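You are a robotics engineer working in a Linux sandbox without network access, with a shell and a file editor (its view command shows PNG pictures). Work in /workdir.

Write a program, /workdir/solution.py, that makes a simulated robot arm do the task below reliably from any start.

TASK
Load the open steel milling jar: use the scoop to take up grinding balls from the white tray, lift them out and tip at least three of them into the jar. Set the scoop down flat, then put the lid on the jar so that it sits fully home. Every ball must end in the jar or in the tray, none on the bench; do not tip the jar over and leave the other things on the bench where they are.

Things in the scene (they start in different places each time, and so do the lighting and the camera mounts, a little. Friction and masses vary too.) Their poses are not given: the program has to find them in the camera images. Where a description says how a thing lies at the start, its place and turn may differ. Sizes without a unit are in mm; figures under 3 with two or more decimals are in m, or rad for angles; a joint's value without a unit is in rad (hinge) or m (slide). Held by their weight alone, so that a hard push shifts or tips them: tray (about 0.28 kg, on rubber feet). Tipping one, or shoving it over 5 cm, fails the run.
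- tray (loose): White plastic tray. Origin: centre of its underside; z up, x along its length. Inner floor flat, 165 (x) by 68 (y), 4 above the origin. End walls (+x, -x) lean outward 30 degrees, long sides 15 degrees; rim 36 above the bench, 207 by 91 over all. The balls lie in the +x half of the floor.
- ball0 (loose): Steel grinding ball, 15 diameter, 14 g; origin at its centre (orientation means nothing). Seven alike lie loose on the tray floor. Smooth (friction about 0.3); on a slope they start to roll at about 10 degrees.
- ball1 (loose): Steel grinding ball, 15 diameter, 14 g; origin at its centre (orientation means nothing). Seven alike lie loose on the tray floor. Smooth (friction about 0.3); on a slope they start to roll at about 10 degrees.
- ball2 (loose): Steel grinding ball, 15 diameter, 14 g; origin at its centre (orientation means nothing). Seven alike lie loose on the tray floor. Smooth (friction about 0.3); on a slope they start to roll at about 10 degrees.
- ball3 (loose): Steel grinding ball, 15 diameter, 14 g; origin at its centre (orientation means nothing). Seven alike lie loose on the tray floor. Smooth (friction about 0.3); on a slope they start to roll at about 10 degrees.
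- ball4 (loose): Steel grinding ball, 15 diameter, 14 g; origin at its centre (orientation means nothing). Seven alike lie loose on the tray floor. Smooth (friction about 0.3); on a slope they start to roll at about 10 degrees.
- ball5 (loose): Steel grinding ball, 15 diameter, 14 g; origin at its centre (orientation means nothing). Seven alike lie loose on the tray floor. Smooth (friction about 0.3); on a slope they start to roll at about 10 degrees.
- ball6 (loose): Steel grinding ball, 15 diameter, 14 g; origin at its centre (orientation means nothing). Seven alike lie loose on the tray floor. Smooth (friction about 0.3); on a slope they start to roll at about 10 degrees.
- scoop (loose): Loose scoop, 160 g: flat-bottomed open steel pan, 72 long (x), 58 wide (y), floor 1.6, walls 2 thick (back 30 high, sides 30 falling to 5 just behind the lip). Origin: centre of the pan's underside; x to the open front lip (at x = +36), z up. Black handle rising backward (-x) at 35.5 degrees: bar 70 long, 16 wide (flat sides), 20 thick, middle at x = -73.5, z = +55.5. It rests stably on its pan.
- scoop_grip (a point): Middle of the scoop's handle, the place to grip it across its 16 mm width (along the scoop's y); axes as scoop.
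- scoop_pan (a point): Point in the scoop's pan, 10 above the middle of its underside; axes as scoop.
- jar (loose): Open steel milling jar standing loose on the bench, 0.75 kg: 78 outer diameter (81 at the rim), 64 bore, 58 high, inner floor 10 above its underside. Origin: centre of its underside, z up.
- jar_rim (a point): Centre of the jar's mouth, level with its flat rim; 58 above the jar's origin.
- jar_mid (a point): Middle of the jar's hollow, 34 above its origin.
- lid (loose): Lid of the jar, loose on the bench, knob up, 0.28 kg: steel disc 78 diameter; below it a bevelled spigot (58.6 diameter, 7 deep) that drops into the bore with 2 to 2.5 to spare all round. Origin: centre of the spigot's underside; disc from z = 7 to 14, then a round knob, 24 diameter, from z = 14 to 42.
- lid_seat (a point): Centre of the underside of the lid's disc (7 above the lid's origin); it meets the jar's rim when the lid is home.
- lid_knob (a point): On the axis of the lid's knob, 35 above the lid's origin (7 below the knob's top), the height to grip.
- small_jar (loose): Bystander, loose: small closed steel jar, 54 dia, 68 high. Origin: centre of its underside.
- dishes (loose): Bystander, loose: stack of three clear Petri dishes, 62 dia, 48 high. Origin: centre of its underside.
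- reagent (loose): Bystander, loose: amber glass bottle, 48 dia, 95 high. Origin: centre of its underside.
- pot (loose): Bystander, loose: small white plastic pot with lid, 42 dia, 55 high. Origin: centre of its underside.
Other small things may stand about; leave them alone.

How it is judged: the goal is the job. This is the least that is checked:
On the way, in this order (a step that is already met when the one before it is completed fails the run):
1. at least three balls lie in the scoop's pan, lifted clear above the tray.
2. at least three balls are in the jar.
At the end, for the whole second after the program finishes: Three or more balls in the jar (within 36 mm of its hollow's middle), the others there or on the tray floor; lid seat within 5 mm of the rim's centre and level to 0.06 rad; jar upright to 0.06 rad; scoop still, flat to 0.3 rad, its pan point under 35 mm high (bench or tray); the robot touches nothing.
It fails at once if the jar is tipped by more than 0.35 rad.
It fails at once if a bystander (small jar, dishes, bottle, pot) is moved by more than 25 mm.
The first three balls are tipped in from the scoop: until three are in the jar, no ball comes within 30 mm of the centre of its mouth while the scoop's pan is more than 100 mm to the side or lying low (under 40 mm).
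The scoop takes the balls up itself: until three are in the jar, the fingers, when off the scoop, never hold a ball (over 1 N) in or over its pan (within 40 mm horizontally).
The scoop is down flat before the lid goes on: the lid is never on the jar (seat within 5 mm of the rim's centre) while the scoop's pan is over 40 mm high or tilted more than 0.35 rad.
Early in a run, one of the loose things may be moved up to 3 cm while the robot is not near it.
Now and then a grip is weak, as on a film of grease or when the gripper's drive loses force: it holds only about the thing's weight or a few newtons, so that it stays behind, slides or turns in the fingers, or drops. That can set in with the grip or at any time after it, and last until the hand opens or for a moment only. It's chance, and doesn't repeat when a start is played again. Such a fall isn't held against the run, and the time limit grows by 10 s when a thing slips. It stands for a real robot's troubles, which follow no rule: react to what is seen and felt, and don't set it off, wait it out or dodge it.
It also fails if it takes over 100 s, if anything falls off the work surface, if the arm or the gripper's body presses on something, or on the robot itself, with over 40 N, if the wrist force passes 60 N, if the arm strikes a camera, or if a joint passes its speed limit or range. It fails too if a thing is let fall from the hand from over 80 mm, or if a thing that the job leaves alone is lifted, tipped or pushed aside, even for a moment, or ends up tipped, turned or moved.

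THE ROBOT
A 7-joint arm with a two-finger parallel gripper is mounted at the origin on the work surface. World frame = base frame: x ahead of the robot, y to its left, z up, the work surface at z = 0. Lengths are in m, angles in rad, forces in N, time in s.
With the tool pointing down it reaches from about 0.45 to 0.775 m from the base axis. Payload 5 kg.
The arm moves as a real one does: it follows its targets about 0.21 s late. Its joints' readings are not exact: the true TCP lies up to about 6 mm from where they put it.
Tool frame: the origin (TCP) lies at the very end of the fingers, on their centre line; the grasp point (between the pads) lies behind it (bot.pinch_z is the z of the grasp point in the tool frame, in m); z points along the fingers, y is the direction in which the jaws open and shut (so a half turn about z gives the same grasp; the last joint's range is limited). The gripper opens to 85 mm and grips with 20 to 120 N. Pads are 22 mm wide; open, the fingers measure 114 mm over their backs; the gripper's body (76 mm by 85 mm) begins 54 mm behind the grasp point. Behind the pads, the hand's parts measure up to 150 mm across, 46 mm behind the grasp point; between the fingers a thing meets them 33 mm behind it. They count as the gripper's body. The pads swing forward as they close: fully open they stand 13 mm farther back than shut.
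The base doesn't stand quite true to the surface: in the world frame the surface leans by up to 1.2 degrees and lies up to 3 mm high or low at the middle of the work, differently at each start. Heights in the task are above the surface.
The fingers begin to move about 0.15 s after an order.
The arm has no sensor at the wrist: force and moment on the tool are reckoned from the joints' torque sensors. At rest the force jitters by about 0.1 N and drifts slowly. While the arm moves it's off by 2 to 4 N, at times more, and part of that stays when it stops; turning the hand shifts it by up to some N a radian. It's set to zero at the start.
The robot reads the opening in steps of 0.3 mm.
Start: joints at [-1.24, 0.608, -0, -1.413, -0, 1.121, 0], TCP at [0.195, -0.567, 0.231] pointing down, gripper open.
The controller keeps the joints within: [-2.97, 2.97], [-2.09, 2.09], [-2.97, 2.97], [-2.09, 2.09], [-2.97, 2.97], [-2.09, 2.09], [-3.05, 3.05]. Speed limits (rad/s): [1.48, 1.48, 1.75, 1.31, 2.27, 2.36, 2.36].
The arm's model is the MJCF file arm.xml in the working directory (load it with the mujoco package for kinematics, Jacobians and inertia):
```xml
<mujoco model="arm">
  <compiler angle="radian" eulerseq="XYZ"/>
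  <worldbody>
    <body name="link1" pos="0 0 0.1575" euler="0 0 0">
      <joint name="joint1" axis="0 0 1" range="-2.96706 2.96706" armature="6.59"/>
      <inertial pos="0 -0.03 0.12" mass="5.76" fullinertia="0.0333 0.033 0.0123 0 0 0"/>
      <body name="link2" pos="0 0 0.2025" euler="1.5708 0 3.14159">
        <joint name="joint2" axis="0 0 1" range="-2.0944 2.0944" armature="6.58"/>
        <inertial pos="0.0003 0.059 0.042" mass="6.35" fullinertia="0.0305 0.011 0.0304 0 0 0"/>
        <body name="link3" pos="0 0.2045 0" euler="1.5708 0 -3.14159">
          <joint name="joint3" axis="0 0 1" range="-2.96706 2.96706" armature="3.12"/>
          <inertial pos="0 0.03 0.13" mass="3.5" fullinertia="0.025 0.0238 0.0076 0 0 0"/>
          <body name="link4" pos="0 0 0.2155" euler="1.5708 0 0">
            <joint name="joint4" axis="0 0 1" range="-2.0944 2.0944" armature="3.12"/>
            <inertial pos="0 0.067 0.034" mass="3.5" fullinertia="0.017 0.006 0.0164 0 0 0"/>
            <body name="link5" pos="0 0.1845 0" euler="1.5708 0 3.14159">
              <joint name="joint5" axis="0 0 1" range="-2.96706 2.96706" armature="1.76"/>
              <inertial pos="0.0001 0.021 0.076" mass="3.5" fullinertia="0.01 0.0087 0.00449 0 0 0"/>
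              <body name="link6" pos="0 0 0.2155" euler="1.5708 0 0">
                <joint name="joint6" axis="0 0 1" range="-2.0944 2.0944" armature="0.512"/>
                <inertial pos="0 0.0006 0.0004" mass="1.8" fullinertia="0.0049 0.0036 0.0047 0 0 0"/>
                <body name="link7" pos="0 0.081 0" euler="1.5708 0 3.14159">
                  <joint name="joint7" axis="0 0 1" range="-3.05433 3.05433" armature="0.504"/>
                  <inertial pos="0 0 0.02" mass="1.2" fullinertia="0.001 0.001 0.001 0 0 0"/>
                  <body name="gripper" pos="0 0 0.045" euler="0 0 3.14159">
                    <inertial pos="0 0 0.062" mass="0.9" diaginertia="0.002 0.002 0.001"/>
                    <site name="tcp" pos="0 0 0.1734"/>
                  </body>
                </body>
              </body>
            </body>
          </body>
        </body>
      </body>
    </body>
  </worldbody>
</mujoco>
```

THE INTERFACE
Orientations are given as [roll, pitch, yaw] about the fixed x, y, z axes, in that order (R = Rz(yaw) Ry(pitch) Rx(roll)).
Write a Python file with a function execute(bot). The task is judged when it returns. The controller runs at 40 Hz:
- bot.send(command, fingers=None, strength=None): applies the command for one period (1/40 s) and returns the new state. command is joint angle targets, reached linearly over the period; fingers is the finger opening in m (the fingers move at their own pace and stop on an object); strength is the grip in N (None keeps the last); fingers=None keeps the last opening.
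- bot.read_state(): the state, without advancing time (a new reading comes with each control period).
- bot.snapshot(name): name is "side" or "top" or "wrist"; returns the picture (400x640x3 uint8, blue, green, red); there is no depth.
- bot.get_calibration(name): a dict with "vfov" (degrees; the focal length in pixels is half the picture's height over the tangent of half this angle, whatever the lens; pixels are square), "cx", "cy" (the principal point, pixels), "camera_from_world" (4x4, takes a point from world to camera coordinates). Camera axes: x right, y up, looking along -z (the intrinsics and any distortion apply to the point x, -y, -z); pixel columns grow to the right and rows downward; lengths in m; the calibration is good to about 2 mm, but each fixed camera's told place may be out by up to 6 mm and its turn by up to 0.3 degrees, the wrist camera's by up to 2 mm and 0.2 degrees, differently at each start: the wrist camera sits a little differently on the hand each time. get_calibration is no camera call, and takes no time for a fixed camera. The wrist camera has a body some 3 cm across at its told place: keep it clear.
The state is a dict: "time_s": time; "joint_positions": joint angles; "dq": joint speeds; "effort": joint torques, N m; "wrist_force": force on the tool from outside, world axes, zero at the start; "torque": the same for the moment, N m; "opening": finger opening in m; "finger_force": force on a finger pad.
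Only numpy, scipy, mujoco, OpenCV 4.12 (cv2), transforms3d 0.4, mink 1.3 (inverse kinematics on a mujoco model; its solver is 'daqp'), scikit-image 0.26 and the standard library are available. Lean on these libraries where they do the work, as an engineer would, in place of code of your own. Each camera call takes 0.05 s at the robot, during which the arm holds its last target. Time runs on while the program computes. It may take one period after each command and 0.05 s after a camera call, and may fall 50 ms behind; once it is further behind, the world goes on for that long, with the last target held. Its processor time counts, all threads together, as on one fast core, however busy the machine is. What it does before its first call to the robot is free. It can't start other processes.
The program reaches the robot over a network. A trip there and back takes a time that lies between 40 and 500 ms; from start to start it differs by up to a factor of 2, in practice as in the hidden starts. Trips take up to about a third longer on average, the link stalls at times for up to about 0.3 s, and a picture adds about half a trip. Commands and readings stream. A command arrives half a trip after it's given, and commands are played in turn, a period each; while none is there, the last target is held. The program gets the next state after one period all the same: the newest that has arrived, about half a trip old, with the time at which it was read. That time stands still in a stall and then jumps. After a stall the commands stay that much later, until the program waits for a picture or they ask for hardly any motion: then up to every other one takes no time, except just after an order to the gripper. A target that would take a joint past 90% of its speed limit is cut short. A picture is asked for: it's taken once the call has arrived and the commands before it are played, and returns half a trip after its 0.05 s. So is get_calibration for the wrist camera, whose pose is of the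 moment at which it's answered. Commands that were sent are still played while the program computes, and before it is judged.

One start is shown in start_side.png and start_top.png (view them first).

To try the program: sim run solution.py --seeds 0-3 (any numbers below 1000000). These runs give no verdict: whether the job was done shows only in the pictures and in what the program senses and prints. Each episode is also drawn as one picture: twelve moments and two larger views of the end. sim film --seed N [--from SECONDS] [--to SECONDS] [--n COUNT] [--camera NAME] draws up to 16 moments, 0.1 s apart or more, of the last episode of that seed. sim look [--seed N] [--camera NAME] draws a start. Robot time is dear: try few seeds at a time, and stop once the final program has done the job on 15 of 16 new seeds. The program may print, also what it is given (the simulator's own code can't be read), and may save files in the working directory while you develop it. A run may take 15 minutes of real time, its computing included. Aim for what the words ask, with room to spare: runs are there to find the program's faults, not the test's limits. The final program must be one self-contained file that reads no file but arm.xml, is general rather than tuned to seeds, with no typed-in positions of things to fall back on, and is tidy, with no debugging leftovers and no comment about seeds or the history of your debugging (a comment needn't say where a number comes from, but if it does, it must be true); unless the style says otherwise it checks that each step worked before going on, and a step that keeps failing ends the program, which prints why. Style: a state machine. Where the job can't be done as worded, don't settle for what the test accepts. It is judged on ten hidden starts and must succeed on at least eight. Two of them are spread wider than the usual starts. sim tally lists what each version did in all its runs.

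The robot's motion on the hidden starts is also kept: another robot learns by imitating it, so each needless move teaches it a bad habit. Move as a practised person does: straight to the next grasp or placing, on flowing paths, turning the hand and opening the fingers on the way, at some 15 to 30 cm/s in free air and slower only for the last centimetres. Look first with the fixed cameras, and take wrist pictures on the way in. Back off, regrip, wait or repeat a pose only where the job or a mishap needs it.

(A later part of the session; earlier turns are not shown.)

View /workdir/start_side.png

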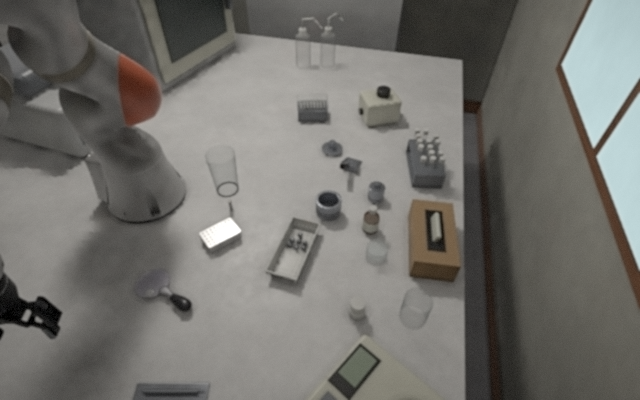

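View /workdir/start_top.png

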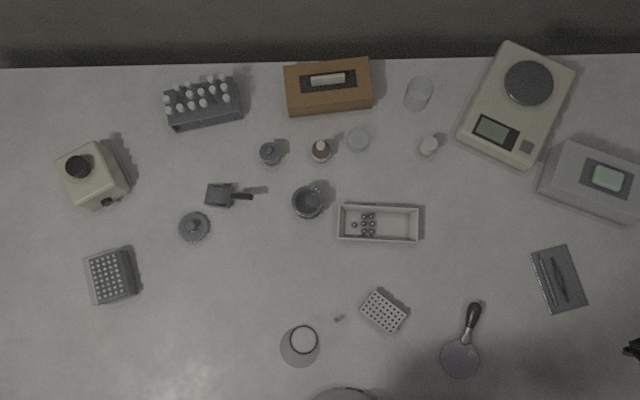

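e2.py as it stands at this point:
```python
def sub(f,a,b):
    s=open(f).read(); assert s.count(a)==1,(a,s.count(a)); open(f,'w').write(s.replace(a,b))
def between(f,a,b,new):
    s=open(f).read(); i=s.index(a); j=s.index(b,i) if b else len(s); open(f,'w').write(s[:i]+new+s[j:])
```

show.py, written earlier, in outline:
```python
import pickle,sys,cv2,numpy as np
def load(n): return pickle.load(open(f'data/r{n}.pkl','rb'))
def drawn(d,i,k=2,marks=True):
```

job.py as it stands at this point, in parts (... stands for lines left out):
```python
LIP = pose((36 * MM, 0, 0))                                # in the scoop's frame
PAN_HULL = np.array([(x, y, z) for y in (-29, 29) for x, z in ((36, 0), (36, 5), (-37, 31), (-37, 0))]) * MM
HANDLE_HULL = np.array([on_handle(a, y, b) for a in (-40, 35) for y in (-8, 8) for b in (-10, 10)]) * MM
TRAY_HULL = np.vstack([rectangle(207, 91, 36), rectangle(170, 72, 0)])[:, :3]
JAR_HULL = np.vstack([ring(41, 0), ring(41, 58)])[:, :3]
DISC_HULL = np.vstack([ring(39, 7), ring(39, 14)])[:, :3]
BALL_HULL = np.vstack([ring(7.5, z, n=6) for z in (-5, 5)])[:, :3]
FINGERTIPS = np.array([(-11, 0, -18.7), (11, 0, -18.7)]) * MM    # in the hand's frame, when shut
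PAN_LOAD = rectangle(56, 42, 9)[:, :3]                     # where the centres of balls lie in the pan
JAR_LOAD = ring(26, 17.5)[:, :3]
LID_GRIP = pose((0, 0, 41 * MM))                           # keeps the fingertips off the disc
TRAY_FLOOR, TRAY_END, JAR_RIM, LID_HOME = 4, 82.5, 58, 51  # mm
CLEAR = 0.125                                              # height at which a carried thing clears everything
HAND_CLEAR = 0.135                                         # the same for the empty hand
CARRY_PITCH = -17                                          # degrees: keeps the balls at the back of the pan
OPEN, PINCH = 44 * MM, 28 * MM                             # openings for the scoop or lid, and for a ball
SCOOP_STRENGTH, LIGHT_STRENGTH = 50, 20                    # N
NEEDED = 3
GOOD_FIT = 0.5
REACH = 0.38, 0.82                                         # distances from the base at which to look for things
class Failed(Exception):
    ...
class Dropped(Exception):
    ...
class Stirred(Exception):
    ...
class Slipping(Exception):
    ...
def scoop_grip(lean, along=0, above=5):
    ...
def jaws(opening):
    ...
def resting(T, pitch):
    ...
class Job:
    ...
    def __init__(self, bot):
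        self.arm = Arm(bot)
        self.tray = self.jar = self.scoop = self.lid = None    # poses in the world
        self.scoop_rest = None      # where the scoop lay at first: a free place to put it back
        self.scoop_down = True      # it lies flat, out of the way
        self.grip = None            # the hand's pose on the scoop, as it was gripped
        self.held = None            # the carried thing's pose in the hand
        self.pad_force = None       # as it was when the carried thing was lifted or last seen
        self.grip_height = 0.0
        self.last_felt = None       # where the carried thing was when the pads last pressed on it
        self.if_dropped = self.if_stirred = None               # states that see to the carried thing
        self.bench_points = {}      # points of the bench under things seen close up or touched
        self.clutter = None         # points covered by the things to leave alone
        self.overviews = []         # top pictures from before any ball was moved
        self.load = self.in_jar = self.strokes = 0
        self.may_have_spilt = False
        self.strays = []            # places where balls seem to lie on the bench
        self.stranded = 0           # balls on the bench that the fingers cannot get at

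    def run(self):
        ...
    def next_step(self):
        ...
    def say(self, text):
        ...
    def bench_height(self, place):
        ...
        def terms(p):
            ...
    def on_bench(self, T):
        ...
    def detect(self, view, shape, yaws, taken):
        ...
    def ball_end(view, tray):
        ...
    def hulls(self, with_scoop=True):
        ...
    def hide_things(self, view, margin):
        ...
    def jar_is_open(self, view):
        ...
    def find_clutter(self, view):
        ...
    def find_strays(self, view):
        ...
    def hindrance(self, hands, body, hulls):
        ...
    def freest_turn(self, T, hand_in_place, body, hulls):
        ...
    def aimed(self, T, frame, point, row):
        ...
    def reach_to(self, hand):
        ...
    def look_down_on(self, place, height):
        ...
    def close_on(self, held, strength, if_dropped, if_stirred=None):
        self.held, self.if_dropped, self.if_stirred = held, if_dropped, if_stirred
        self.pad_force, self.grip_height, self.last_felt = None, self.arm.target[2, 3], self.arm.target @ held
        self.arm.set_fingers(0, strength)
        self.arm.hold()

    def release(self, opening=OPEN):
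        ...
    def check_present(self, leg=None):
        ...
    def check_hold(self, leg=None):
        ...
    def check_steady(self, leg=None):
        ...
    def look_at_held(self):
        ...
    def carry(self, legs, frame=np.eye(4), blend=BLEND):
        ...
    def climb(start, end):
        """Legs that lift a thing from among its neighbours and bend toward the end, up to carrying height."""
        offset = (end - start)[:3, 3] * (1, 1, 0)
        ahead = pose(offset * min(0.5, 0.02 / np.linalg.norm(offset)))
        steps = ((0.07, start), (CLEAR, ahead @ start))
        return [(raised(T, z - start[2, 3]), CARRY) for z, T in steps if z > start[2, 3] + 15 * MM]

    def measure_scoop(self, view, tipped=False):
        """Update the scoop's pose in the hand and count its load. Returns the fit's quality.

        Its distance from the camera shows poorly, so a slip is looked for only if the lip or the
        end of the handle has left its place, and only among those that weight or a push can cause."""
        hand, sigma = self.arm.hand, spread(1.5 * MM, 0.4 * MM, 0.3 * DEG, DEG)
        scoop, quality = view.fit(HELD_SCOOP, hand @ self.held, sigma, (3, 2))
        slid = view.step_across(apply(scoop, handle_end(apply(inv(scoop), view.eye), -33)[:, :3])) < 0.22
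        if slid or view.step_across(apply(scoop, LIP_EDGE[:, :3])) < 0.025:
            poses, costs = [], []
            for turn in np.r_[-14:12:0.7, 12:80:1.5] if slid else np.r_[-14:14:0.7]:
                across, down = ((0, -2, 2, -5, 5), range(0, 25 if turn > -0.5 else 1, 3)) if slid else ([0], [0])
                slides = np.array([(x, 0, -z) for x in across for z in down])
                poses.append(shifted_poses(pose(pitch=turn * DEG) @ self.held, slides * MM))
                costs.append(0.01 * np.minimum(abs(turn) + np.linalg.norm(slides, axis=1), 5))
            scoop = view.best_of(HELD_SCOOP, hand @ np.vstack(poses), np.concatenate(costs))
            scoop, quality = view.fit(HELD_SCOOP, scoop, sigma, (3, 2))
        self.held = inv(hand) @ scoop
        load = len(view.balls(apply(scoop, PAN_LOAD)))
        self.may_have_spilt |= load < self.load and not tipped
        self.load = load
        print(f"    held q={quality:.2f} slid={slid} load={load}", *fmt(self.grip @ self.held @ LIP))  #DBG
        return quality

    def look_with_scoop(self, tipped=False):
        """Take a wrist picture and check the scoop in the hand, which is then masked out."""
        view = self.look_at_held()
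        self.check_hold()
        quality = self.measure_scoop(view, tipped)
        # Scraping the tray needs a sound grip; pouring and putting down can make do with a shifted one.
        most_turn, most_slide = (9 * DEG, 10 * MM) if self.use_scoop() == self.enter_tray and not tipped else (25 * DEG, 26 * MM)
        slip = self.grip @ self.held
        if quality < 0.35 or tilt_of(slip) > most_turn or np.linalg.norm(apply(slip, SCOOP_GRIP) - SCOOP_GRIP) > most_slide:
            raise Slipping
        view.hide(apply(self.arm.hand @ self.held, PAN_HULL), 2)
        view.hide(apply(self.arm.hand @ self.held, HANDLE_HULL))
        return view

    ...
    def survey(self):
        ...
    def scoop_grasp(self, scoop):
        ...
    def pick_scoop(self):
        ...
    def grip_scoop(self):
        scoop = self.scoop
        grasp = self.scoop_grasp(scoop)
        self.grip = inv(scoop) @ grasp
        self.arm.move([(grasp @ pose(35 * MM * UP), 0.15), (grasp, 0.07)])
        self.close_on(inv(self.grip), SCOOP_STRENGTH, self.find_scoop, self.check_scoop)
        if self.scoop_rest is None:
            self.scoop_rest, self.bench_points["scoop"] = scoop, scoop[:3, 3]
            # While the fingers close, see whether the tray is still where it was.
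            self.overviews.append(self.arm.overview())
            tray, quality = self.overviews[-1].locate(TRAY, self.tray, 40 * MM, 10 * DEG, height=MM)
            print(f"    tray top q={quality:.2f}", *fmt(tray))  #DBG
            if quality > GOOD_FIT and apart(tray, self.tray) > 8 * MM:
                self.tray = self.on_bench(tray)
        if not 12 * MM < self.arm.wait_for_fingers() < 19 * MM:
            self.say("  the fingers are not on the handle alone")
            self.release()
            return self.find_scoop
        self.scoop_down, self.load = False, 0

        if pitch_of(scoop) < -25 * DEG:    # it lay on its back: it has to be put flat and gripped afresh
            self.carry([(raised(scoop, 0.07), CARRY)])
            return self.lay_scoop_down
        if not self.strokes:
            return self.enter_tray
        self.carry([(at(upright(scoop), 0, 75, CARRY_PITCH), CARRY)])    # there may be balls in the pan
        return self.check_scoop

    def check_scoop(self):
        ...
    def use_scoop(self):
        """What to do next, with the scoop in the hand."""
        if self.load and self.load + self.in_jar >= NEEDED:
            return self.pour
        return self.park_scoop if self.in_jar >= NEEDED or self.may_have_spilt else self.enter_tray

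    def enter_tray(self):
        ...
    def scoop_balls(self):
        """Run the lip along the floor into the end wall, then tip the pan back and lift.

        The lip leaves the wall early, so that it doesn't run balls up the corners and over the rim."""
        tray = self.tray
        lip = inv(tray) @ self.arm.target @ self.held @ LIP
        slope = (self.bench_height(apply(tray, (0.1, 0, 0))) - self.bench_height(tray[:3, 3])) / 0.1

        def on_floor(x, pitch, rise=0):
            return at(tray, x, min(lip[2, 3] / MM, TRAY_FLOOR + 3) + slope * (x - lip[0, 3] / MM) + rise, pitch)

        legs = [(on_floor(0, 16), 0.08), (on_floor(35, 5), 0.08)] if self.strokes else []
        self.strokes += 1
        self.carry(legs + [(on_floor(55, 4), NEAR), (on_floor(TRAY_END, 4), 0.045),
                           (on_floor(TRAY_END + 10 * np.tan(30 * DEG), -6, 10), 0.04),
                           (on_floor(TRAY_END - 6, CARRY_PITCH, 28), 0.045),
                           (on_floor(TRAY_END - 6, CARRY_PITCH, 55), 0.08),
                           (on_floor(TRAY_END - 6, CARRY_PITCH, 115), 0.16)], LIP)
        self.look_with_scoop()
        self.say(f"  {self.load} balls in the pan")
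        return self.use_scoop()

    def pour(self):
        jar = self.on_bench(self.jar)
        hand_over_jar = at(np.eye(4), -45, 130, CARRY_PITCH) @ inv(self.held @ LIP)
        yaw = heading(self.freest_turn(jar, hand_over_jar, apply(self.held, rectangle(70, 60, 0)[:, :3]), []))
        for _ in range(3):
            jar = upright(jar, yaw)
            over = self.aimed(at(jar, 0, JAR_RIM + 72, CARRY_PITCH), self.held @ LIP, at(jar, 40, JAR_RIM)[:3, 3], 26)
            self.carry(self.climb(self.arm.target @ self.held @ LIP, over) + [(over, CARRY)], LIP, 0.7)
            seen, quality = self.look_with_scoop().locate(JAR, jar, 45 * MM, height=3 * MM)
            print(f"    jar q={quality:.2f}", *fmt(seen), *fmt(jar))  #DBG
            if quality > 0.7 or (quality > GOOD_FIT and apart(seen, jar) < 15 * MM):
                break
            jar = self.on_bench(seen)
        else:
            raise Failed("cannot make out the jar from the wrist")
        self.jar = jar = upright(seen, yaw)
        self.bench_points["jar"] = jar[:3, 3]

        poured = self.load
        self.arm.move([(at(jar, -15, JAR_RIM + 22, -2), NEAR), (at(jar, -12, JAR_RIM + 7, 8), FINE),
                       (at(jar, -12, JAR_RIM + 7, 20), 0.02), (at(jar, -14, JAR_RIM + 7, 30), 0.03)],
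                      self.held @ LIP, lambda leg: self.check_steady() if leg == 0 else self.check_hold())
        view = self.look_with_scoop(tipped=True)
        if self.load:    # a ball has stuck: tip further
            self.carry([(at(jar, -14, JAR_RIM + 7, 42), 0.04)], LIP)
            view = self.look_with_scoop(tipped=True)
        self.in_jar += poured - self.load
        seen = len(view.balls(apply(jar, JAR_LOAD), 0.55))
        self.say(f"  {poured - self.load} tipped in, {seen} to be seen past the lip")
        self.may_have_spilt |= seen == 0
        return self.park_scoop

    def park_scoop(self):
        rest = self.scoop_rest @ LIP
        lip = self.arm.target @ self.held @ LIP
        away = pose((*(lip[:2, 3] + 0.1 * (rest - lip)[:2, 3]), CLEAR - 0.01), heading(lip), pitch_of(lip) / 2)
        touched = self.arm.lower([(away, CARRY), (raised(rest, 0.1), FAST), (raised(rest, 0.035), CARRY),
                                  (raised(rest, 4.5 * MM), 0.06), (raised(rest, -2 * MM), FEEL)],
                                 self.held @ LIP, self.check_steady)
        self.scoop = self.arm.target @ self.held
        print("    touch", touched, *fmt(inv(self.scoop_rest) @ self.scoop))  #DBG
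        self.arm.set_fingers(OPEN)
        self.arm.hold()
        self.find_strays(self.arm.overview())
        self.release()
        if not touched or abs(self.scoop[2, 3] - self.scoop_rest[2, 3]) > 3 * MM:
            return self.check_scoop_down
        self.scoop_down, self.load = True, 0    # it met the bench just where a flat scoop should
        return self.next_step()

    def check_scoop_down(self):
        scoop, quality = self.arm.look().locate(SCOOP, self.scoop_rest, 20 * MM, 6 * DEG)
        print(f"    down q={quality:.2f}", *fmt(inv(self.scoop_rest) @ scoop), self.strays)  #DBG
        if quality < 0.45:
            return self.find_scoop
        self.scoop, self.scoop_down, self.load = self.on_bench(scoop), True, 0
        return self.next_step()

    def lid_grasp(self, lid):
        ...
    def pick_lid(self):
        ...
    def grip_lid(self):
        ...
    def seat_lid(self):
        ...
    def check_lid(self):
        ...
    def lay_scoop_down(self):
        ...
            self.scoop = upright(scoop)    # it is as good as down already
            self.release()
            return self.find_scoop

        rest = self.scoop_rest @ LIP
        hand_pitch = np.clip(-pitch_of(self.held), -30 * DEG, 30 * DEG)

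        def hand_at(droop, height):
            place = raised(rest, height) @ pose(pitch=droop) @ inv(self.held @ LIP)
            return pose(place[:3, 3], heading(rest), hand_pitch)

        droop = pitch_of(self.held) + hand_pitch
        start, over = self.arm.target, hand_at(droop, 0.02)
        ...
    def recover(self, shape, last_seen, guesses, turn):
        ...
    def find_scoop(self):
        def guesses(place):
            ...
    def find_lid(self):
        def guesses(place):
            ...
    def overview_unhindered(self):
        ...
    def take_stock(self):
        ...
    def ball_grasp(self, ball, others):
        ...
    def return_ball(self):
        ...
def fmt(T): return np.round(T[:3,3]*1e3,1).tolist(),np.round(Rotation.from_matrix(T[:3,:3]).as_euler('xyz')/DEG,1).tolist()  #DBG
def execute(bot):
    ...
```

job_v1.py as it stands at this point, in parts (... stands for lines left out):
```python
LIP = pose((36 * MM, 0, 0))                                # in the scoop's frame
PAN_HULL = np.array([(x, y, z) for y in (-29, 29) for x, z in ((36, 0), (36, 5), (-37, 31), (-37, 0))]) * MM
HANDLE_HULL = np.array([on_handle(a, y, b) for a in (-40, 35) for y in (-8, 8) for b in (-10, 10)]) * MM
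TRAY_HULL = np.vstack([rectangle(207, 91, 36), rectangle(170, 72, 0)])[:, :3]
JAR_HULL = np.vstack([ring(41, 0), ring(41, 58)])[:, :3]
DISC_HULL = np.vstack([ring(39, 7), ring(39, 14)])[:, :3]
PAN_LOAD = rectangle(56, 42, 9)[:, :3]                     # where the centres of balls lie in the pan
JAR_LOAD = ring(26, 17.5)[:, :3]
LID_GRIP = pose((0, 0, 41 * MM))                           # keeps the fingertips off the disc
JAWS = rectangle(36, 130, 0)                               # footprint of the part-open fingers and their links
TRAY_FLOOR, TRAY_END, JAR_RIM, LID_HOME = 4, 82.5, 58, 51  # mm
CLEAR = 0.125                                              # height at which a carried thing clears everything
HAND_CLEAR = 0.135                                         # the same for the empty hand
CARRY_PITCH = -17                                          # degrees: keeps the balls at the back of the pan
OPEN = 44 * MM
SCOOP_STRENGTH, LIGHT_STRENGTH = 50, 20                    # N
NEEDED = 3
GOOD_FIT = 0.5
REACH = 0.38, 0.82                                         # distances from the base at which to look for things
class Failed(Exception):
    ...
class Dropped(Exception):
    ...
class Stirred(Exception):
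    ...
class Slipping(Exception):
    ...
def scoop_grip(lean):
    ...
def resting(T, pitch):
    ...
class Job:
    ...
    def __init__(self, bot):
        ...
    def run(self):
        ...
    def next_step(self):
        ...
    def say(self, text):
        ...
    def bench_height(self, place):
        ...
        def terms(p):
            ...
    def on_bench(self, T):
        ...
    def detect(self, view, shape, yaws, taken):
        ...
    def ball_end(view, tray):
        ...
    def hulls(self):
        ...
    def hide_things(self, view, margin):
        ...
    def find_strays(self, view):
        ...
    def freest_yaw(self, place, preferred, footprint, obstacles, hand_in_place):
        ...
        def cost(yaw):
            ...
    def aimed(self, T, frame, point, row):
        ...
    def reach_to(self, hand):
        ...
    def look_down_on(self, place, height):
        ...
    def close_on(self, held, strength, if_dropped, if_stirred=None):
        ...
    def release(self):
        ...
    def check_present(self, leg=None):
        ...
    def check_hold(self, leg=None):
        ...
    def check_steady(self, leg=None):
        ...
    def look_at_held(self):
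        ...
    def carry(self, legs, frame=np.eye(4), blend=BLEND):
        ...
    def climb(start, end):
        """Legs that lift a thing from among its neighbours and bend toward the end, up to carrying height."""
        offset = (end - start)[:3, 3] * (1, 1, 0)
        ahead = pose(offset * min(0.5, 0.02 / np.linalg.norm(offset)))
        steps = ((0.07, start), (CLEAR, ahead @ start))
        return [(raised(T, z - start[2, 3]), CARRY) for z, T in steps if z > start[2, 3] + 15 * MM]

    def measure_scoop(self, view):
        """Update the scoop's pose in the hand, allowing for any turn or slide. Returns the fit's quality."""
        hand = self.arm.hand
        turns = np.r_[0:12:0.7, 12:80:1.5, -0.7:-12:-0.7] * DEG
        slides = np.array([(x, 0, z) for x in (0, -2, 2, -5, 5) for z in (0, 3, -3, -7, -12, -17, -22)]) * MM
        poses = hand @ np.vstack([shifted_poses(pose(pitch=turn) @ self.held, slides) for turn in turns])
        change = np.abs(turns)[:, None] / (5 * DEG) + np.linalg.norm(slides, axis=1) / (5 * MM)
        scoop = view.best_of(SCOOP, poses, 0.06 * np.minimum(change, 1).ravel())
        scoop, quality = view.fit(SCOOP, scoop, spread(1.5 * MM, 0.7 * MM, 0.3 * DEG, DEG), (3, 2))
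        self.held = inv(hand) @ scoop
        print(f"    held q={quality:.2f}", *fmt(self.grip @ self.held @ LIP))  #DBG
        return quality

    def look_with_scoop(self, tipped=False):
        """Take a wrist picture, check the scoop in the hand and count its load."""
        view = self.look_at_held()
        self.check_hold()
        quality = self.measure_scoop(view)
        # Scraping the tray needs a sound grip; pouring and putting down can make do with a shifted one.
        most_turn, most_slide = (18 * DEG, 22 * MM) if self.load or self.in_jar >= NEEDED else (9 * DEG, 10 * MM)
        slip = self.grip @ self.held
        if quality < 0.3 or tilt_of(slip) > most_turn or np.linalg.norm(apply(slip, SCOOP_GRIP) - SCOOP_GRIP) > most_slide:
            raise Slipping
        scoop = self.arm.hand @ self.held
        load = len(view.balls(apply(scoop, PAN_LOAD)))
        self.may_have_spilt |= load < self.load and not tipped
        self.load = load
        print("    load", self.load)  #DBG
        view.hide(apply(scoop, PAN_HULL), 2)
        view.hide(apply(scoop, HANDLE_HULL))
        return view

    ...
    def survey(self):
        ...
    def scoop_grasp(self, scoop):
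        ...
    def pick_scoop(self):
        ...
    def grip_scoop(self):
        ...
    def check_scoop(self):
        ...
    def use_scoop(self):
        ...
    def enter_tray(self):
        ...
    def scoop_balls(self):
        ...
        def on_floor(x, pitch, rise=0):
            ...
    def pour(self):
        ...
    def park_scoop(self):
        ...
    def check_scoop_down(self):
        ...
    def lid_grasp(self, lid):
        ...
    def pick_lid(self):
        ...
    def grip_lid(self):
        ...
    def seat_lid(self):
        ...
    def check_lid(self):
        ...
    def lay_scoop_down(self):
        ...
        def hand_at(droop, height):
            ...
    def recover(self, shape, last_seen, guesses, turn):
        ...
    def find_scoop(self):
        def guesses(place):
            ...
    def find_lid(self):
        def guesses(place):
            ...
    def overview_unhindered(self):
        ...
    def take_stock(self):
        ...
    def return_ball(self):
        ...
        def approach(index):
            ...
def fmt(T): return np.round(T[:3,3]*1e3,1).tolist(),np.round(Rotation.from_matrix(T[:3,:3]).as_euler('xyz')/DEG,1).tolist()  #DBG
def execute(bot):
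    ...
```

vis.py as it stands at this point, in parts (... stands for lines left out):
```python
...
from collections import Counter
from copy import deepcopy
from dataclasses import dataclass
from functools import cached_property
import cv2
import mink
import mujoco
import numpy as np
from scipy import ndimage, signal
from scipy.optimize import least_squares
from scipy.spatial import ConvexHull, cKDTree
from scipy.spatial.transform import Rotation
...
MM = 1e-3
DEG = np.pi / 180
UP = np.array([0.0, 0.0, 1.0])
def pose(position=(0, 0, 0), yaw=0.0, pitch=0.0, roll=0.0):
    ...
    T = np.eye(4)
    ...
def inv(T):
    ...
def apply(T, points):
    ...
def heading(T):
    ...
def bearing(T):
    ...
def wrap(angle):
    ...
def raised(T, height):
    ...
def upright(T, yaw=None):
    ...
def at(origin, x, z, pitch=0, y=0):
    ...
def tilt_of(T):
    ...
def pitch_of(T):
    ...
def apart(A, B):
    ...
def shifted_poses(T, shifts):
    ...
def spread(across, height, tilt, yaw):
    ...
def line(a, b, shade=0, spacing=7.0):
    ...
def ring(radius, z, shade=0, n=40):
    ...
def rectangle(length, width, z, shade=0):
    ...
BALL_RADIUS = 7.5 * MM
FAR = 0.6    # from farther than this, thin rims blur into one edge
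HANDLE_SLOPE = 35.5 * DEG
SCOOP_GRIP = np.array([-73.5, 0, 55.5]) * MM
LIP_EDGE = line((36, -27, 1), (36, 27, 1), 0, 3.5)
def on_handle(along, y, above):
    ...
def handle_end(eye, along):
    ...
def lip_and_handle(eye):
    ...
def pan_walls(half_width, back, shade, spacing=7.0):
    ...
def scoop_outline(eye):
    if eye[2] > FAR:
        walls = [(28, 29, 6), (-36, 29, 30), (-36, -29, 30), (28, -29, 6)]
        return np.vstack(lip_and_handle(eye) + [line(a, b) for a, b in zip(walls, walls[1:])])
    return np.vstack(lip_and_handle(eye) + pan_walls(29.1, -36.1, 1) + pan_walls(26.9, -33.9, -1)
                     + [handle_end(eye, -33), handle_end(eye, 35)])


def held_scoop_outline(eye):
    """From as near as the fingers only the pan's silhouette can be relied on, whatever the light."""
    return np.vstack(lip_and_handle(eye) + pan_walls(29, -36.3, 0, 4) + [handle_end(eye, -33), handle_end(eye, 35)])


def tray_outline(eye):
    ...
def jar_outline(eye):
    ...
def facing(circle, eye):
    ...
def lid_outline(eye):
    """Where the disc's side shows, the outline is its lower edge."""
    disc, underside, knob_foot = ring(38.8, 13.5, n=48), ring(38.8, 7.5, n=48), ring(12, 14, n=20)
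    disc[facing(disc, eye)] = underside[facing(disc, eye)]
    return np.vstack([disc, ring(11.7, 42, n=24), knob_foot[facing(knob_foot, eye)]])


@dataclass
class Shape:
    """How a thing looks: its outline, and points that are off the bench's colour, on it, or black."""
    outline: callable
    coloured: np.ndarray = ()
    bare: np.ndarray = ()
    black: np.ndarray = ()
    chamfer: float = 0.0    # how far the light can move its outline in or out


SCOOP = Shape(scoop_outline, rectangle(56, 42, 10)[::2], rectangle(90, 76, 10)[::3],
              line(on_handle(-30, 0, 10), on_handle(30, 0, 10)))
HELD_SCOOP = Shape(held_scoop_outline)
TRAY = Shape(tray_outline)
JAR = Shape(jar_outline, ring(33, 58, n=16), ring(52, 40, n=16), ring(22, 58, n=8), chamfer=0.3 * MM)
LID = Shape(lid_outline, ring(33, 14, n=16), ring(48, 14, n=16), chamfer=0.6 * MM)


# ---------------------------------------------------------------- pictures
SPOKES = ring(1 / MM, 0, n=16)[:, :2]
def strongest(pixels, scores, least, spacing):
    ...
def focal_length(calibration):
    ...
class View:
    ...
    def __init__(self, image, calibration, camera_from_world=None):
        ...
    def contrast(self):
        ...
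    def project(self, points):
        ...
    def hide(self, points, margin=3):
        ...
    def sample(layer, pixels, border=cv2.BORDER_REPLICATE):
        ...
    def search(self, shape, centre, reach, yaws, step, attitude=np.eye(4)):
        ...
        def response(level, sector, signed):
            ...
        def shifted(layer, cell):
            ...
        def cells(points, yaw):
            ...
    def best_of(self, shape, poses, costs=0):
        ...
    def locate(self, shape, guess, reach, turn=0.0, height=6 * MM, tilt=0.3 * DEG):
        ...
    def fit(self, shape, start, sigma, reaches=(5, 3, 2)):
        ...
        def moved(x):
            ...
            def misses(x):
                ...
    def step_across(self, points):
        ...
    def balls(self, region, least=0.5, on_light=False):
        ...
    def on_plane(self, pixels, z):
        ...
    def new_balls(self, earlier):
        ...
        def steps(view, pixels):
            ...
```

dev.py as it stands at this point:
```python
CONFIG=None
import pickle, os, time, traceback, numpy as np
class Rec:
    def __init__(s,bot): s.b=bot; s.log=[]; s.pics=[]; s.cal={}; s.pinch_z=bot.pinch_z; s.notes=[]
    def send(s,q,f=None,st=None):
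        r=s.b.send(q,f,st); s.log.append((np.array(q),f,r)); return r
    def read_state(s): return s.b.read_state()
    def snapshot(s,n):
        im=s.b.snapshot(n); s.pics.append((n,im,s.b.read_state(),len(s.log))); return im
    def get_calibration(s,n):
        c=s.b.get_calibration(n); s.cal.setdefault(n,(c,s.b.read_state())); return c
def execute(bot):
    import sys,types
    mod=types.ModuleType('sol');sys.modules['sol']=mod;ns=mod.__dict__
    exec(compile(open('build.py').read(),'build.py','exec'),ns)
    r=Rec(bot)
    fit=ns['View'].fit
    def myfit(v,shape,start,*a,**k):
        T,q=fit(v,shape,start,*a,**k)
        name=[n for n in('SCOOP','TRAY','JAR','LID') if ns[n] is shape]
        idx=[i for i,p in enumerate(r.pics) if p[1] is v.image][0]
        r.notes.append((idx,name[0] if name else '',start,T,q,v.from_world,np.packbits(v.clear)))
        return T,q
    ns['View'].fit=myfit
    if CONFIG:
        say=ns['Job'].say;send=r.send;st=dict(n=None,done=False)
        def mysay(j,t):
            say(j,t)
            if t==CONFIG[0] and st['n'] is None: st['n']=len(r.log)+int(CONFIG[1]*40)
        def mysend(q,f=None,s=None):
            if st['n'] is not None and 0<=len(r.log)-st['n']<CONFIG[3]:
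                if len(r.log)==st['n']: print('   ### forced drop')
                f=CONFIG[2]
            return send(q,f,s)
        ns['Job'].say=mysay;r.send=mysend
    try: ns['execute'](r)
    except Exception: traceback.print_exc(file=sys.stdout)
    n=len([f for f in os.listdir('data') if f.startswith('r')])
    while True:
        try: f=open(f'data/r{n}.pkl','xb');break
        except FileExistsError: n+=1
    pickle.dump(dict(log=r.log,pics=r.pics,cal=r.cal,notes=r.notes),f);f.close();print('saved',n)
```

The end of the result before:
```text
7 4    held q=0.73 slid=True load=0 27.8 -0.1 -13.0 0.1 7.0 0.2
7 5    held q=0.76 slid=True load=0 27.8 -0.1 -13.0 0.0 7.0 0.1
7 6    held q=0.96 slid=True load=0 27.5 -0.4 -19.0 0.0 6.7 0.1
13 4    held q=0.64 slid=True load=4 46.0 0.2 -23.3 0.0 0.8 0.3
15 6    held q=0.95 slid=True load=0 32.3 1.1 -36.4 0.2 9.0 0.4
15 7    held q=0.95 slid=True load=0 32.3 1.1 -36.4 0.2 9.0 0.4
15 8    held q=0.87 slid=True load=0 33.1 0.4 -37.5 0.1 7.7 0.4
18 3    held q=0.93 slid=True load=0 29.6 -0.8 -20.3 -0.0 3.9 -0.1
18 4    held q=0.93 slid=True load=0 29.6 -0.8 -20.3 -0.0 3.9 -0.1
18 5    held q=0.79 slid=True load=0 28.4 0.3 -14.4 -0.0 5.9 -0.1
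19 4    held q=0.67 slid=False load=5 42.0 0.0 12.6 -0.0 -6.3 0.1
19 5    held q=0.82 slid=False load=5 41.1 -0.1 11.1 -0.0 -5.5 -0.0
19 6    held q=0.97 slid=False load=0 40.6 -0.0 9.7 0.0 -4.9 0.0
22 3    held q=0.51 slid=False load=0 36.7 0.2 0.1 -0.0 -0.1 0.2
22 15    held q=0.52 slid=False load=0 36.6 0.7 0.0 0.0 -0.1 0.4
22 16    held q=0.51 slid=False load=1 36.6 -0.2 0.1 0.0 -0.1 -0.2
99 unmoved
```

```bash
cd /workdir && python - <<'EOF'
from e2 import *
sub('job.py','def measure_scoop(self, view, tipped=False):','def measure_scoop(self, view):')
sub('job.py',' and not tipped\n        self.load = load','\n        self.load = load')
sub('job.py','def look_with_scoop(self, tipped=False):','def look_with_scoop(self):')
sub('job.py','self.measure_scoop(view, tipped)','self.measure_scoop(view)')
sub('job.py',' and not tipped else (25',' else (25')
sub('job.py','''            scoop, quality = view.fit(HELD_SCOOP, scoop, sigma, (3, 2))
''','''            scoop, quality = view.fit(HELD_SCOOP, scoop, sigma, (3, 2))
            if apart_3d(scoop @ LIP, hand @ self.held @ LIP) > 2 * MM:
                self.doubt = 8 * MM
'''.replace('apart_3d(scoop @ LIP, hand @ self.held @ LIP)','np.linalg.norm(((scoop - hand @ self.held) @ LIP)[:3, 3])'))
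sub('job.py','''        self.pad_force = None       # as''','''        self.doubt = 0.0            # how far that may be out, once the thing has slipped
        self.pad_force = None       # as''')
sub('job.py','''        self.held, self.if_dropped, self.if_stirred = held, if_dropped, if_stirred
''','''        self.held, self.doubt, self.if_dropped, self.if_stirred = held, 0.0, if_dropped, if_stirred
''')
between('job.py','        poured = self.load\n','    def check_scoop_down','''        poured, spilt_before = self.load, self.may_have_spilt
        self.may_have_spilt = True    # until the balls are seen in the jar
        self.arm.move([(at(jar, -15, JAR_RIM + 22, -2), NEAR), (at(jar, -12, JAR_RIM + 7, 8), FINE),
                       (at(jar, -12, JAR_RIM + 7, 20), 0.02), (at(jar, -14, JAR_RIM + 7, 30), 0.03)],
                      self.held @ LIP, lambda leg: self.check_steady() if leg == 0 else self.check_hold())
        view = self.look_with_scoop()
        if self.load:    # a ball has stuck: tip further
            self.carry([(at(jar, -14, JAR_RIM + 7, 42), 0.04)], LIP)
            view = self.look_with_scoop()
        self.in_jar += poured - self.load
        seen = len(view.balls(apply(jar, JAR_LOAD), 0.55))
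        self.say(f"  {poured - self.load} tipped in, {seen} to be seen past the lip")
        self.may_have_spilt = spilt_before or seen == 0
        return self.park_scoop

    def park_scoop(self):
        rest, start = self.scoop_rest, self.arm.target @ self.held
        carried = resting(rest, CARRY_PITCH * DEG if self.load else 0)
        away = pose((*(start + 0.1 * (rest - start))[:2, 3], CLEAR), heading(start), pitch_of(start + carried))
        touched = self.arm.lower([(away, CARRY), (raised(carried, 0.1), FAST), (raised(carried, 0.035), CARRY),
                                  (raised(rest, 4.5 * MM + self.doubt), 0.06), (raised(rest, -2 * MM - self.doubt), FEEL)],
                                 self.held, self.check_steady)
        self.scoop = self.arm.target @ self.held
        print("    touch", touched, *fmt(inv(self.scoop_rest) @ self.scoop))  #DBG
        self.arm.set_fingers(OPEN)
        self.arm.hold()
        self.find_strays(self.arm.overview())
        self.release()
        if not touched or abs(self.scoop[2, 3] - rest[2, 3]) > 3 * MM:
            return self.check_scoop_down
        self.scoop_down, self.load = True, 0    # it met the bench just where a flat scoop should
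        return self.next_step()

''')
sub('job.py','pitch_of(start + carried))','(pitch_of(start) + pitch_of(carried)) / 2)')
sub('job.py','''        scoop, quality = self.arm.look().locate(SCOOP, self.scoop_rest, 20 * MM, 6 * DEG)''','''        scoop, quality = self.arm.look().locate(HELD_SCOOP, self.scoop_rest, 20 * MM, 6 * DEG, height=MM)''')
sub('job.py','''        self.say(f"  {self.load} balls in the pan")
''','''        self.say(f"  {self.load} balls in the pan")
        if self.use_scoop() == self.enter_tray:    # too few: see whether some have gone astray
            self.find_strays(self.arm.overview())
''')
sub('job.py','''        return self.park_scoop if self.in_jar >= NEEDED or self.may_have_spilt else self.enter_tray''','''        return self.park_scoop if self.in_jar >= NEEDED or self.may_have_spilt or self.strays else self.enter_tray''')
between('job.py','        def hand_at(droop, height):','        self.release()\n        self.scoop = self.scoop_rest','''        def hand_at(droop, height, tip=0.0):
            heel = max(0, -73 * MM * np.sin(droop + tip))
            place = raised(rest, height + heel) @ pose(pitch=droop + tip) @ inv(self.held @ LIP)
            return pose(place[:3, 3], heading(rest), hand_pitch + tip)

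        droop = pitch_of(self.held) + hand_pitch
        tip = CARRY_PITCH * DEG if self.load else 0.0
        start, over = self.arm.target, hand_at(droop, 0.025, tip)
        legs = [(over, CARRY)]
        if apart(start, over) > 0.12:
            high = hand_at(droop, 0.105, tip)
            legs = [(raised(start, max(0.001, high[2, 3] - start[2, 3])), CARRY), (high, CARRY)] + legs
        self.arm.move(legs, until=self.check_present)
        self.measure_scoop(self.look_at_held())
        droop = pitch_of(self.held) + hand_pitch
        self.arm.lower([(hand_at(share * droop, 8 * MM), FINE if share == 1 else NEAR) for share in np.linspace(1, 0, 6)]
                       + [(hand_at(0, -6 * MM), FEEL)], np.eye(4))
''')
s=open('vis.py').read().replace('HELD_SCOOP','NEAR_SCOOP').replace('held_scoop_outline','near_scoop_outline');open('vis.py','w').write(s)
s=open('job.py').read().replace('HELD_SCOOP','NEAR_SCOOP');open('job.py','w').write(s)
EOF
sed -i "s/for n in('SCOOP','TRAY'/for n in('SCOOP','NEAR_SCOOP','TRAY'/" dev.py
cat vis.py arm.py job.py > build.py; python - <<'EOF'
from show import *
for n,i,j in ((22,7,1),(18,6,1),(15,9,1),(19,8,1),(7,7,1),(3,10,1),(4,9,1),(8,9,1)):
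    d=load(n);x=[x for x in d['notes'] if x[0]==i and x[1]=='SCOOP']
    if not x: print(n,'none');continue
    x=x[0];rest=[x for x in d['notes'] if x[0]==j and x[1]=='SCOOP'][0][3]
    v=View(d['pics'][i][1],d['cal']['wrist'][0],x[5]);v.clear=np.unpackbits(x[6]).reshape(400,640)
    for S in (SCOOP,NEAR_SCOOP):
        T,q=v.locate(S,rest,.02,6*DEG,height=MM);print(n,round(q,2),fmt(inv(rest)@T),end=' | ')
    # a scoop that is not there
    print(round(v.locate(NEAR_SCOOP,at(rest,0,0,0,70),.02,6*DEG,height=MM)[1],2))
EOF
```

```text
22 0.44 ([-1.5, -3.4, 0.3], [0.0, -0.0, -2.8]) | 22 0.87 ([-1.2, 1.8, 1.0], [0.0, -0.1, 1.6]) | 0.27
18 0.9 ([-2.5, -0.7, -0.0], [0.1, -0.1, 0.0]) | 18 0.98 ([-2.3, -0.7, -0.5], [0.1, -0.1, 0.0]) | 0.31
15 0.66 ([-0.6, -1.4, 0.3], [-0.1, -0.2, -0.9]) | 15 0.9 ([-0.4, 0.3, 0.4], [-0.1, -0.3, 0.3]) | 0.22
19 0.58 ([-1.0, 1.2, -0.0], [0.0, 0.0, 1.3]) | 19 0.98 ([-0.7, -0.8, 0.3], [0.1, 0.1, -0.3]) | 0.21
7 0.73 ([-2.4, 0.9, 0.0], [0.1, 0.1, -0.1]) | 7 0.99 ([-2.3, -0.4, -0.4], [0.0, 0.1, -1.1]) | 0.21
3 none
4 0.92 ([0.1, 0.1, -0.2], [-0.1, -0.1, -0.2]) | 4 1.0 ([0.2, -0.0, -0.4], [-0.1, -0.2, -0.2]) | 0.17
8 0.69 ([0.1, -0.0, 0.6], [-0.1, -0.3, -0.1]) | 8 0.88 ([0.1, 0.2, 0.6], [-0.1, -0.2, 0.1]) | 0.24
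```

```bash
cd /workdir && python - <<'EOF'
from e2 import *
sub('job.py','''self.strays)  #DBG
        if quality < 0.45:''','''self.strays)  #DBG
        if quality < 0.6:''')
EOF
cat vis.py arm.py job.py > build.py; sim run dev.py --seeds 15,16,19,20 | grep -v "^    \["
```

```text
seed 15: ran (42.83 s, 0.93 s of it while the program computed)
  peaks (forces smoothed over 0.04 s; joint_speed as a share of its limit): {'wrist_N': 28.28, 'joint_speed': 0.52}
  printed:
      0.1 s  survey
        tray 0.71 [465.9, -207.7, 0.0] [0.0, 0.0, 76.9]
        jar 0.99 [660.0, 46.4, 0.0] [0.0, 0.0, 0.0]
        scoop 0.88 [597.1, 287.1, 0.0] [0.0, 0.0, 99.1]
        lid 0.84 [544.7, 453.0, 0.0] [0.0, 0.0, -0.0]
      0.5 s  pick scoop
        scoop q=0.80 [587.0, 263.9, 8.3] [-0.0, 0.0, 95.6]
      5.3 s  grip scoop
        tray top q=0.74 [466.3, -204.9, -0.3] [0.1, -0.1, 76.9]
      7.5 s  enter tray
        held q=0.49 slid=False load=0 [36.4, 0.7, -0.2] [-0.0, 0.1, 0.1]
        tray q=0.87 [467.2, -203.3, -6.5] [0.0, -0.1, 77.6]
        touch [-6.0, 0.1, 9.6] [0.0, 5.0, -0.0]
     12.8 s  scoop balls
        held q=0.44 slid=False load=5 [36.7, 1.1, -0.3] [-0.0, 0.2, 0.4]
     16.5 s    5 balls in the pan
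     16.5 s  pour
        held q=0.49 slid=False load=5 [36.7, 0.9, -0.5] [-0.0, 0.3, 0.2]
        jar q=0.83 [658.1, 47.2, 4.0] [-0.0, 0.0, 67.4] [660.0, 46.4, 3.9] [0.0, 0.0, 67.4]
        held q=0.49 slid=False load=0 [36.8, 1.0, -0.4] [-0.0, 0.3, 0.4]
     22.0 s    5 tipped in, 2 to be seen past the lip
     22.0 s  park scoop
        touch True [-0.0, 0.0, 0.3] [0.0, 0.0, 0.0]
        strays []
     25.7 s  pick lid
        lid q=0.81 [536.0, 454.7, 9.1] [-0.0, 0.1, 0.0] [544.7, 453.0, 10.8] [0.0, 0.0, -0.0]
     28.0 s  grip lid
     30.0 s  seat lid
     30.8 s    it has slipped out of the fingers
     30.8 s  find lid
        match q=0.80 [533.1, 454.4, 9.0] [0.0, 0.0, 95.1]
        match q=0.76 [532.2, 454.8, 8.4] [0.8, 2.0, 95.2]
     32.1 s  grip lid
     34.1 s  seat lid
        lid held q=0.73 [0.1, 1.0, -43.5] [-0.0, -0.0, 0.0]
        jar q=0.53 [657.4, 48.8, 3.9] [-0.0, 0.0, 95.2] [658.1, 47.2, 3.9] [0.0, 0.0, 95.2]
        touch [0.0, 0.0, 53.5] [0.0, -0.0, 0.0]
     39.8 s  check lid
        lid q=0.87 [3.0, 0.2, 52.0] [-0.5, -3.1, -0.0]
     41.3 s  done: 5 balls in the jar, lid home
    saved 25
seed 16: ran (46.63 s, 1.65 s of it while the program computed)
  peaks (forces smoothed over 0.04 s; joint_speed as a share of its limit): {'wrist_N': 32.48, 'joint_speed': 0.57}
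  printed:
      0.1 s  survey
        tray 0.88 [567.1, -266.8, 0.0] [0.0, 0.0, 85.6]
        jar 0.99 [570.4, 53.7, 0.0] [0.0, 0.0, -0.0]
        scoop 0.91 [477.7, 314.6, 0.0] [0.0, 0.0, 98.8]
        lid 0.83 [581.5, 341.0, 0.0] [0.0, 0.0, -0.0]
      0.5 s  pick scoop
        scoop q=0.66 [476.5, 353.2, 0.2] [0.0, -0.0, 99.7]
      5.2 s  grip scoop
        tray top q=0.84 [567.1, -266.5, 0.2] [0.1, 0.1, 85.5]
      7.3 s  enter tray
      7.6 s    the scoop is slipping
      7.6 s  lay scoop down
        held q=0.70 slid=False load=0 [35.4, -0.4, -0.0] [0.0, -0.0, -0.3]
      8.3 s  find scoop
        match q=0.62 [475.4, 350.9, 1.9] [0.1, 0.5, 100.3]
        match q=0.53 [475.1, 358.6, 26.4] [0.9, -41.6, 99.4]
        match q=0.63 [477.1, 352.0, -1.5] [3.4, -10.7, 97.5]
        match q=0.60 [475.0, 351.6, 7.5] [-0.2, 13.5, 100.5]
     10.0 s  grip scoop
     12.6 s  enter tray
        held q=0.78 slid=True load=0 [27.9, -0.1, -15.0] [-0.0, 6.2, -0.1]
        tray q=0.96 [573.1, -254.5, 4.3] [-0.0, -0.0, 86.1]
        touch [-6.0, -0.0, 4.3] [-0.0, 5.0, -0.0]
     18.9 s  scoop balls
        held q=0.89 slid=False load=6 [28.2, -0.1, -14.6] [-0.0, 6.0, 0.0]
     22.6 s    6 balls in the pan
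     22.6 s  pour
        held q=0.97 slid=False load=6 [28.3, -0.1, -14.4] [-0.1, 5.9, 0.1]
        jar q=0.50 [572.9, 65.7, 1.6] [0.0, 0.1, 86.2] [570.4, 53.7, 1.7] [0.0, 0.0, 86.2]
        held q=0.97 slid=False load=6 [28.3, -0.0, -14.3] [-0.1, 5.9, 0.1]
        jar q=0.51 [572.5, 61.2, 4.1] [0.0, -0.1, 86.2] [572.9, 65.7, 1.7] [0.0, 0.0, 86.2]
        held q=0.90 slid=False load=0 [28.2, 0.1, -14.6] [-0.0, 6.0, 0.1]
     29.2 s    6 tipped in, 4 to be seen past the lip
     29.2 s  park scoop
        touch True [0.0, -0.0, 0.3] [0.0, -0.0, -0.0]
        strays []
     34.2 s  pick lid
        lid q=0.84 [580.5, 351.8, 1.6] [-0.1, 0.1, 0.0] [581.5, 341.0, 1.5] [0.0, 0.0, -0.0]
     36.2 s  grip lid
     38.4 s  seat lid
        lid held q=0.82 [-0.1, 0.3, -40.6] [0.0, -0.0, 0.0]
        jar q=0.79 [571.0, 63.7, 2.6] [-0.0, 0.0, 99.5] [572.5, 61.2, 2.6] [0.0, 0.0, 99.5]
        touch [0.0, 0.0, 53.5] [0.0, -0.0, 0.0]
     43.5 s  check lid
        lid q=0.88 [-0.4, 0.4, 51.6] [-0.5, 1.1, -0.0]
     45.2 s  done: 6 balls in the jar, lid home
    saved 26
seed 19: ran (37.68 s, 1.38 s of it while the program computed)
  peaks (forces smoothed over 0.04 s; joint_speed as a share of its limit): {'wrist_N': 8.5, 'joint_speed': 0.45}
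  printed:
      0.2 s  survey
        tray 0.87 [533.2, -253.4, 0.0] [0.0, 0.0, 77.5]
        jar 0.96 [585.6, -17.3, 0.0] [0.0, 0.0, 0.0]
        scoop 0.85 [608.2, 319.1, 0.0] [0.0, 0.0, 76.3]
        lid 0.80 [476.5, 245.8, 0.0] [0.0, 0.0, -0.0]
      0.5 s  pick scoop
        scoop q=0.66 [603.0, 316.4, 3.9] [0.0, -0.1, 75.4]
      5.7 s  grip scoop
        tray top q=0.89 [533.3, -252.5, -0.2] [0.0, -0.1, 77.4]
      7.6 s  enter tray
        held q=0.92 slid=False load=0 [35.9, 1.1, -0.0] [-0.0, -0.2, 0.1]
        tray q=0.88 [531.3, -254.2, -3.5] [0.0, -0.1, 78.1]
        touch [-6.1, -0.0, 4.2] [-0.0, 5.0, -0.0]
     13.6 s  scoop balls
        held q=0.82 slid=False load=3 [36.1, 0.9, 0.5] [-0.0, -0.4, -0.0]
     17.4 s    3 balls in the pan
     17.4 s  pour
        held q=0.92 slid=False load=5 [36.1, 0.7, 0.6] [-0.1, -0.5, 0.0]
        jar q=0.78 [553.4, -17.9, 1.6] [-0.0, -0.0, 78.0] [585.6, -17.3, -0.7] [0.0, 0.0, 78.0]
        held q=0.58 slid=False load=0 [36.0, 0.7, 0.3] [-0.1, -0.5, -0.2]
     22.3 s    5 tipped in, 3 to be seen past the lip
     22.3 s  park scoop
        touch True [0.0, -0.0, 1.2] [-0.0, -0.0, 0.0]
        strays []
     26.2 s  pick lid
        lid q=0.82 [469.2, 247.3, 3.2] [0.1, 0.0, 0.0] [476.5, 245.8, 3.2] [0.0, 0.0, -0.0]
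     28.0 s  grip lid
     29.9 s  seat lid
        lid held q=0.85 [-0.1, 0.4, -41.9] [-0.0, -0.1, -0.0]
        jar q=0.78 [552.0, -16.6, -0.0] [-0.0, 0.0, 75.5] [553.4, -17.9, -0.0] [0.0, 0.0, 75.5]
        touch [-0.0, 0.0, 53.5] [0.0, 0.0, 0.0]
     34.8 s  check lid
        lid q=0.76 [0.5, -0.4, 51.5] [-1.8, -1.0, 0.0]
     36.3 s  done: 5 balls in the jar, lid home
    saved 23
seed 20: ran (38.84 s, 1.82 s of it while the program computed)
  peaks (forces smoothed over 0.04 s; joint_speed as a share of its limit): {'wrist_N': 25.14, 'joint_speed': 0.54}
  printed:
      0.1 s  survey
        tray 0.60 [465.4, -159.4, 0.0] [0.0, 0.0, 90.1]
        jar 0.98 [650.0, 95.2, 0.0] [0.0, 0.0, -0.0]
        scoop 0.70 [606.3, 296.7, 0.0] [0.0, 0.0, 88.7]
        lid 0.85 [451.5, 257.9, 0.0] [0.0, 0.0, 0.0]
      0.5 s  pick scoop
        scoop q=0.77 [603.4, 307.8, -2.0] [0.0, -0.0, 87.1]
      6.2 s  grip scoop
        tray top q=0.62 [467.3, -159.8, 0.1] [-0.0, 0.0, 90.6]
      8.2 s  enter tray
        held q=0.79 slid=False load=0 [35.7, -0.1, -0.0] [0.0, 0.1, 0.4]
        tray q=0.96 [469.0, -148.5, 0.7] [-0.0, 0.0, 91.2]
        touch [-6.0, -0.0, 5.7] [-0.0, 5.0, -0.0]
     13.7 s  scoop balls
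        held q=0.99 slid=False load=5 [35.9, -0.2, -0.1] [0.0, 0.1, 0.2]
     17.4 s    5 balls in the pan
     17.4 s  pour
        held q=0.93 slid=False load=5 [35.9, -0.2, -0.1] [-0.0, 0.2, 0.2]
        jar q=0.82 [630.9, 97.6, 1.7] [0.1, -0.0, 90.8] [650.0, 95.2, -0.6] [0.0, 0.0, 90.8]
        held q=0.66 slid=False load=0 [35.3, -0.1, -0.4] [0.0, 0.3, 0.2]
     23.0 s    5 tipped in, 3 to be seen past the lip
     23.0 s  park scoop
        touch True [0.0, -0.1, 1.1] [-0.0, -0.0, -0.0]
        strays []
     26.7 s  pick lid
        lid q=0.81 [450.1, 265.0, -2.3] [-0.1, -0.0, -0.0] [451.5, 257.9, -1.5] [0.0, 0.0, 0.0]
     28.6 s  grip lid
     30.6 s  seat lid
        lid held q=0.95 [-0.1, -0.2, -41.3] [-0.0, 0.0, 0.0]
        jar q=0.78 [630.0, 97.9, 0.5] [-0.0, -0.0, 87.0] [630.9, 97.6, 0.5] [0.0, 0.0, 87.0]
        touch [-0.0, 0.0, 53.5] [0.0, 0.0, 0.0]
     35.9 s  check lid
        lid q=0.83 [-0.7, -0.1, 51.8] [-1.2, 1.9, 0.0]
     37.4 s  done: 5 balls in the jar, lid home
    saved 24
seed 15 drawn, picture: /workdir/pics/film_32_15.png
seed 16 drawn, picture: /workdir/pics/film_32_16.png
seed 19 drawn, picture: /workdir/pics/film_32_19.png
seed 20 drawn, picture: /workdir/pics/film_32_20.png
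4 run
```

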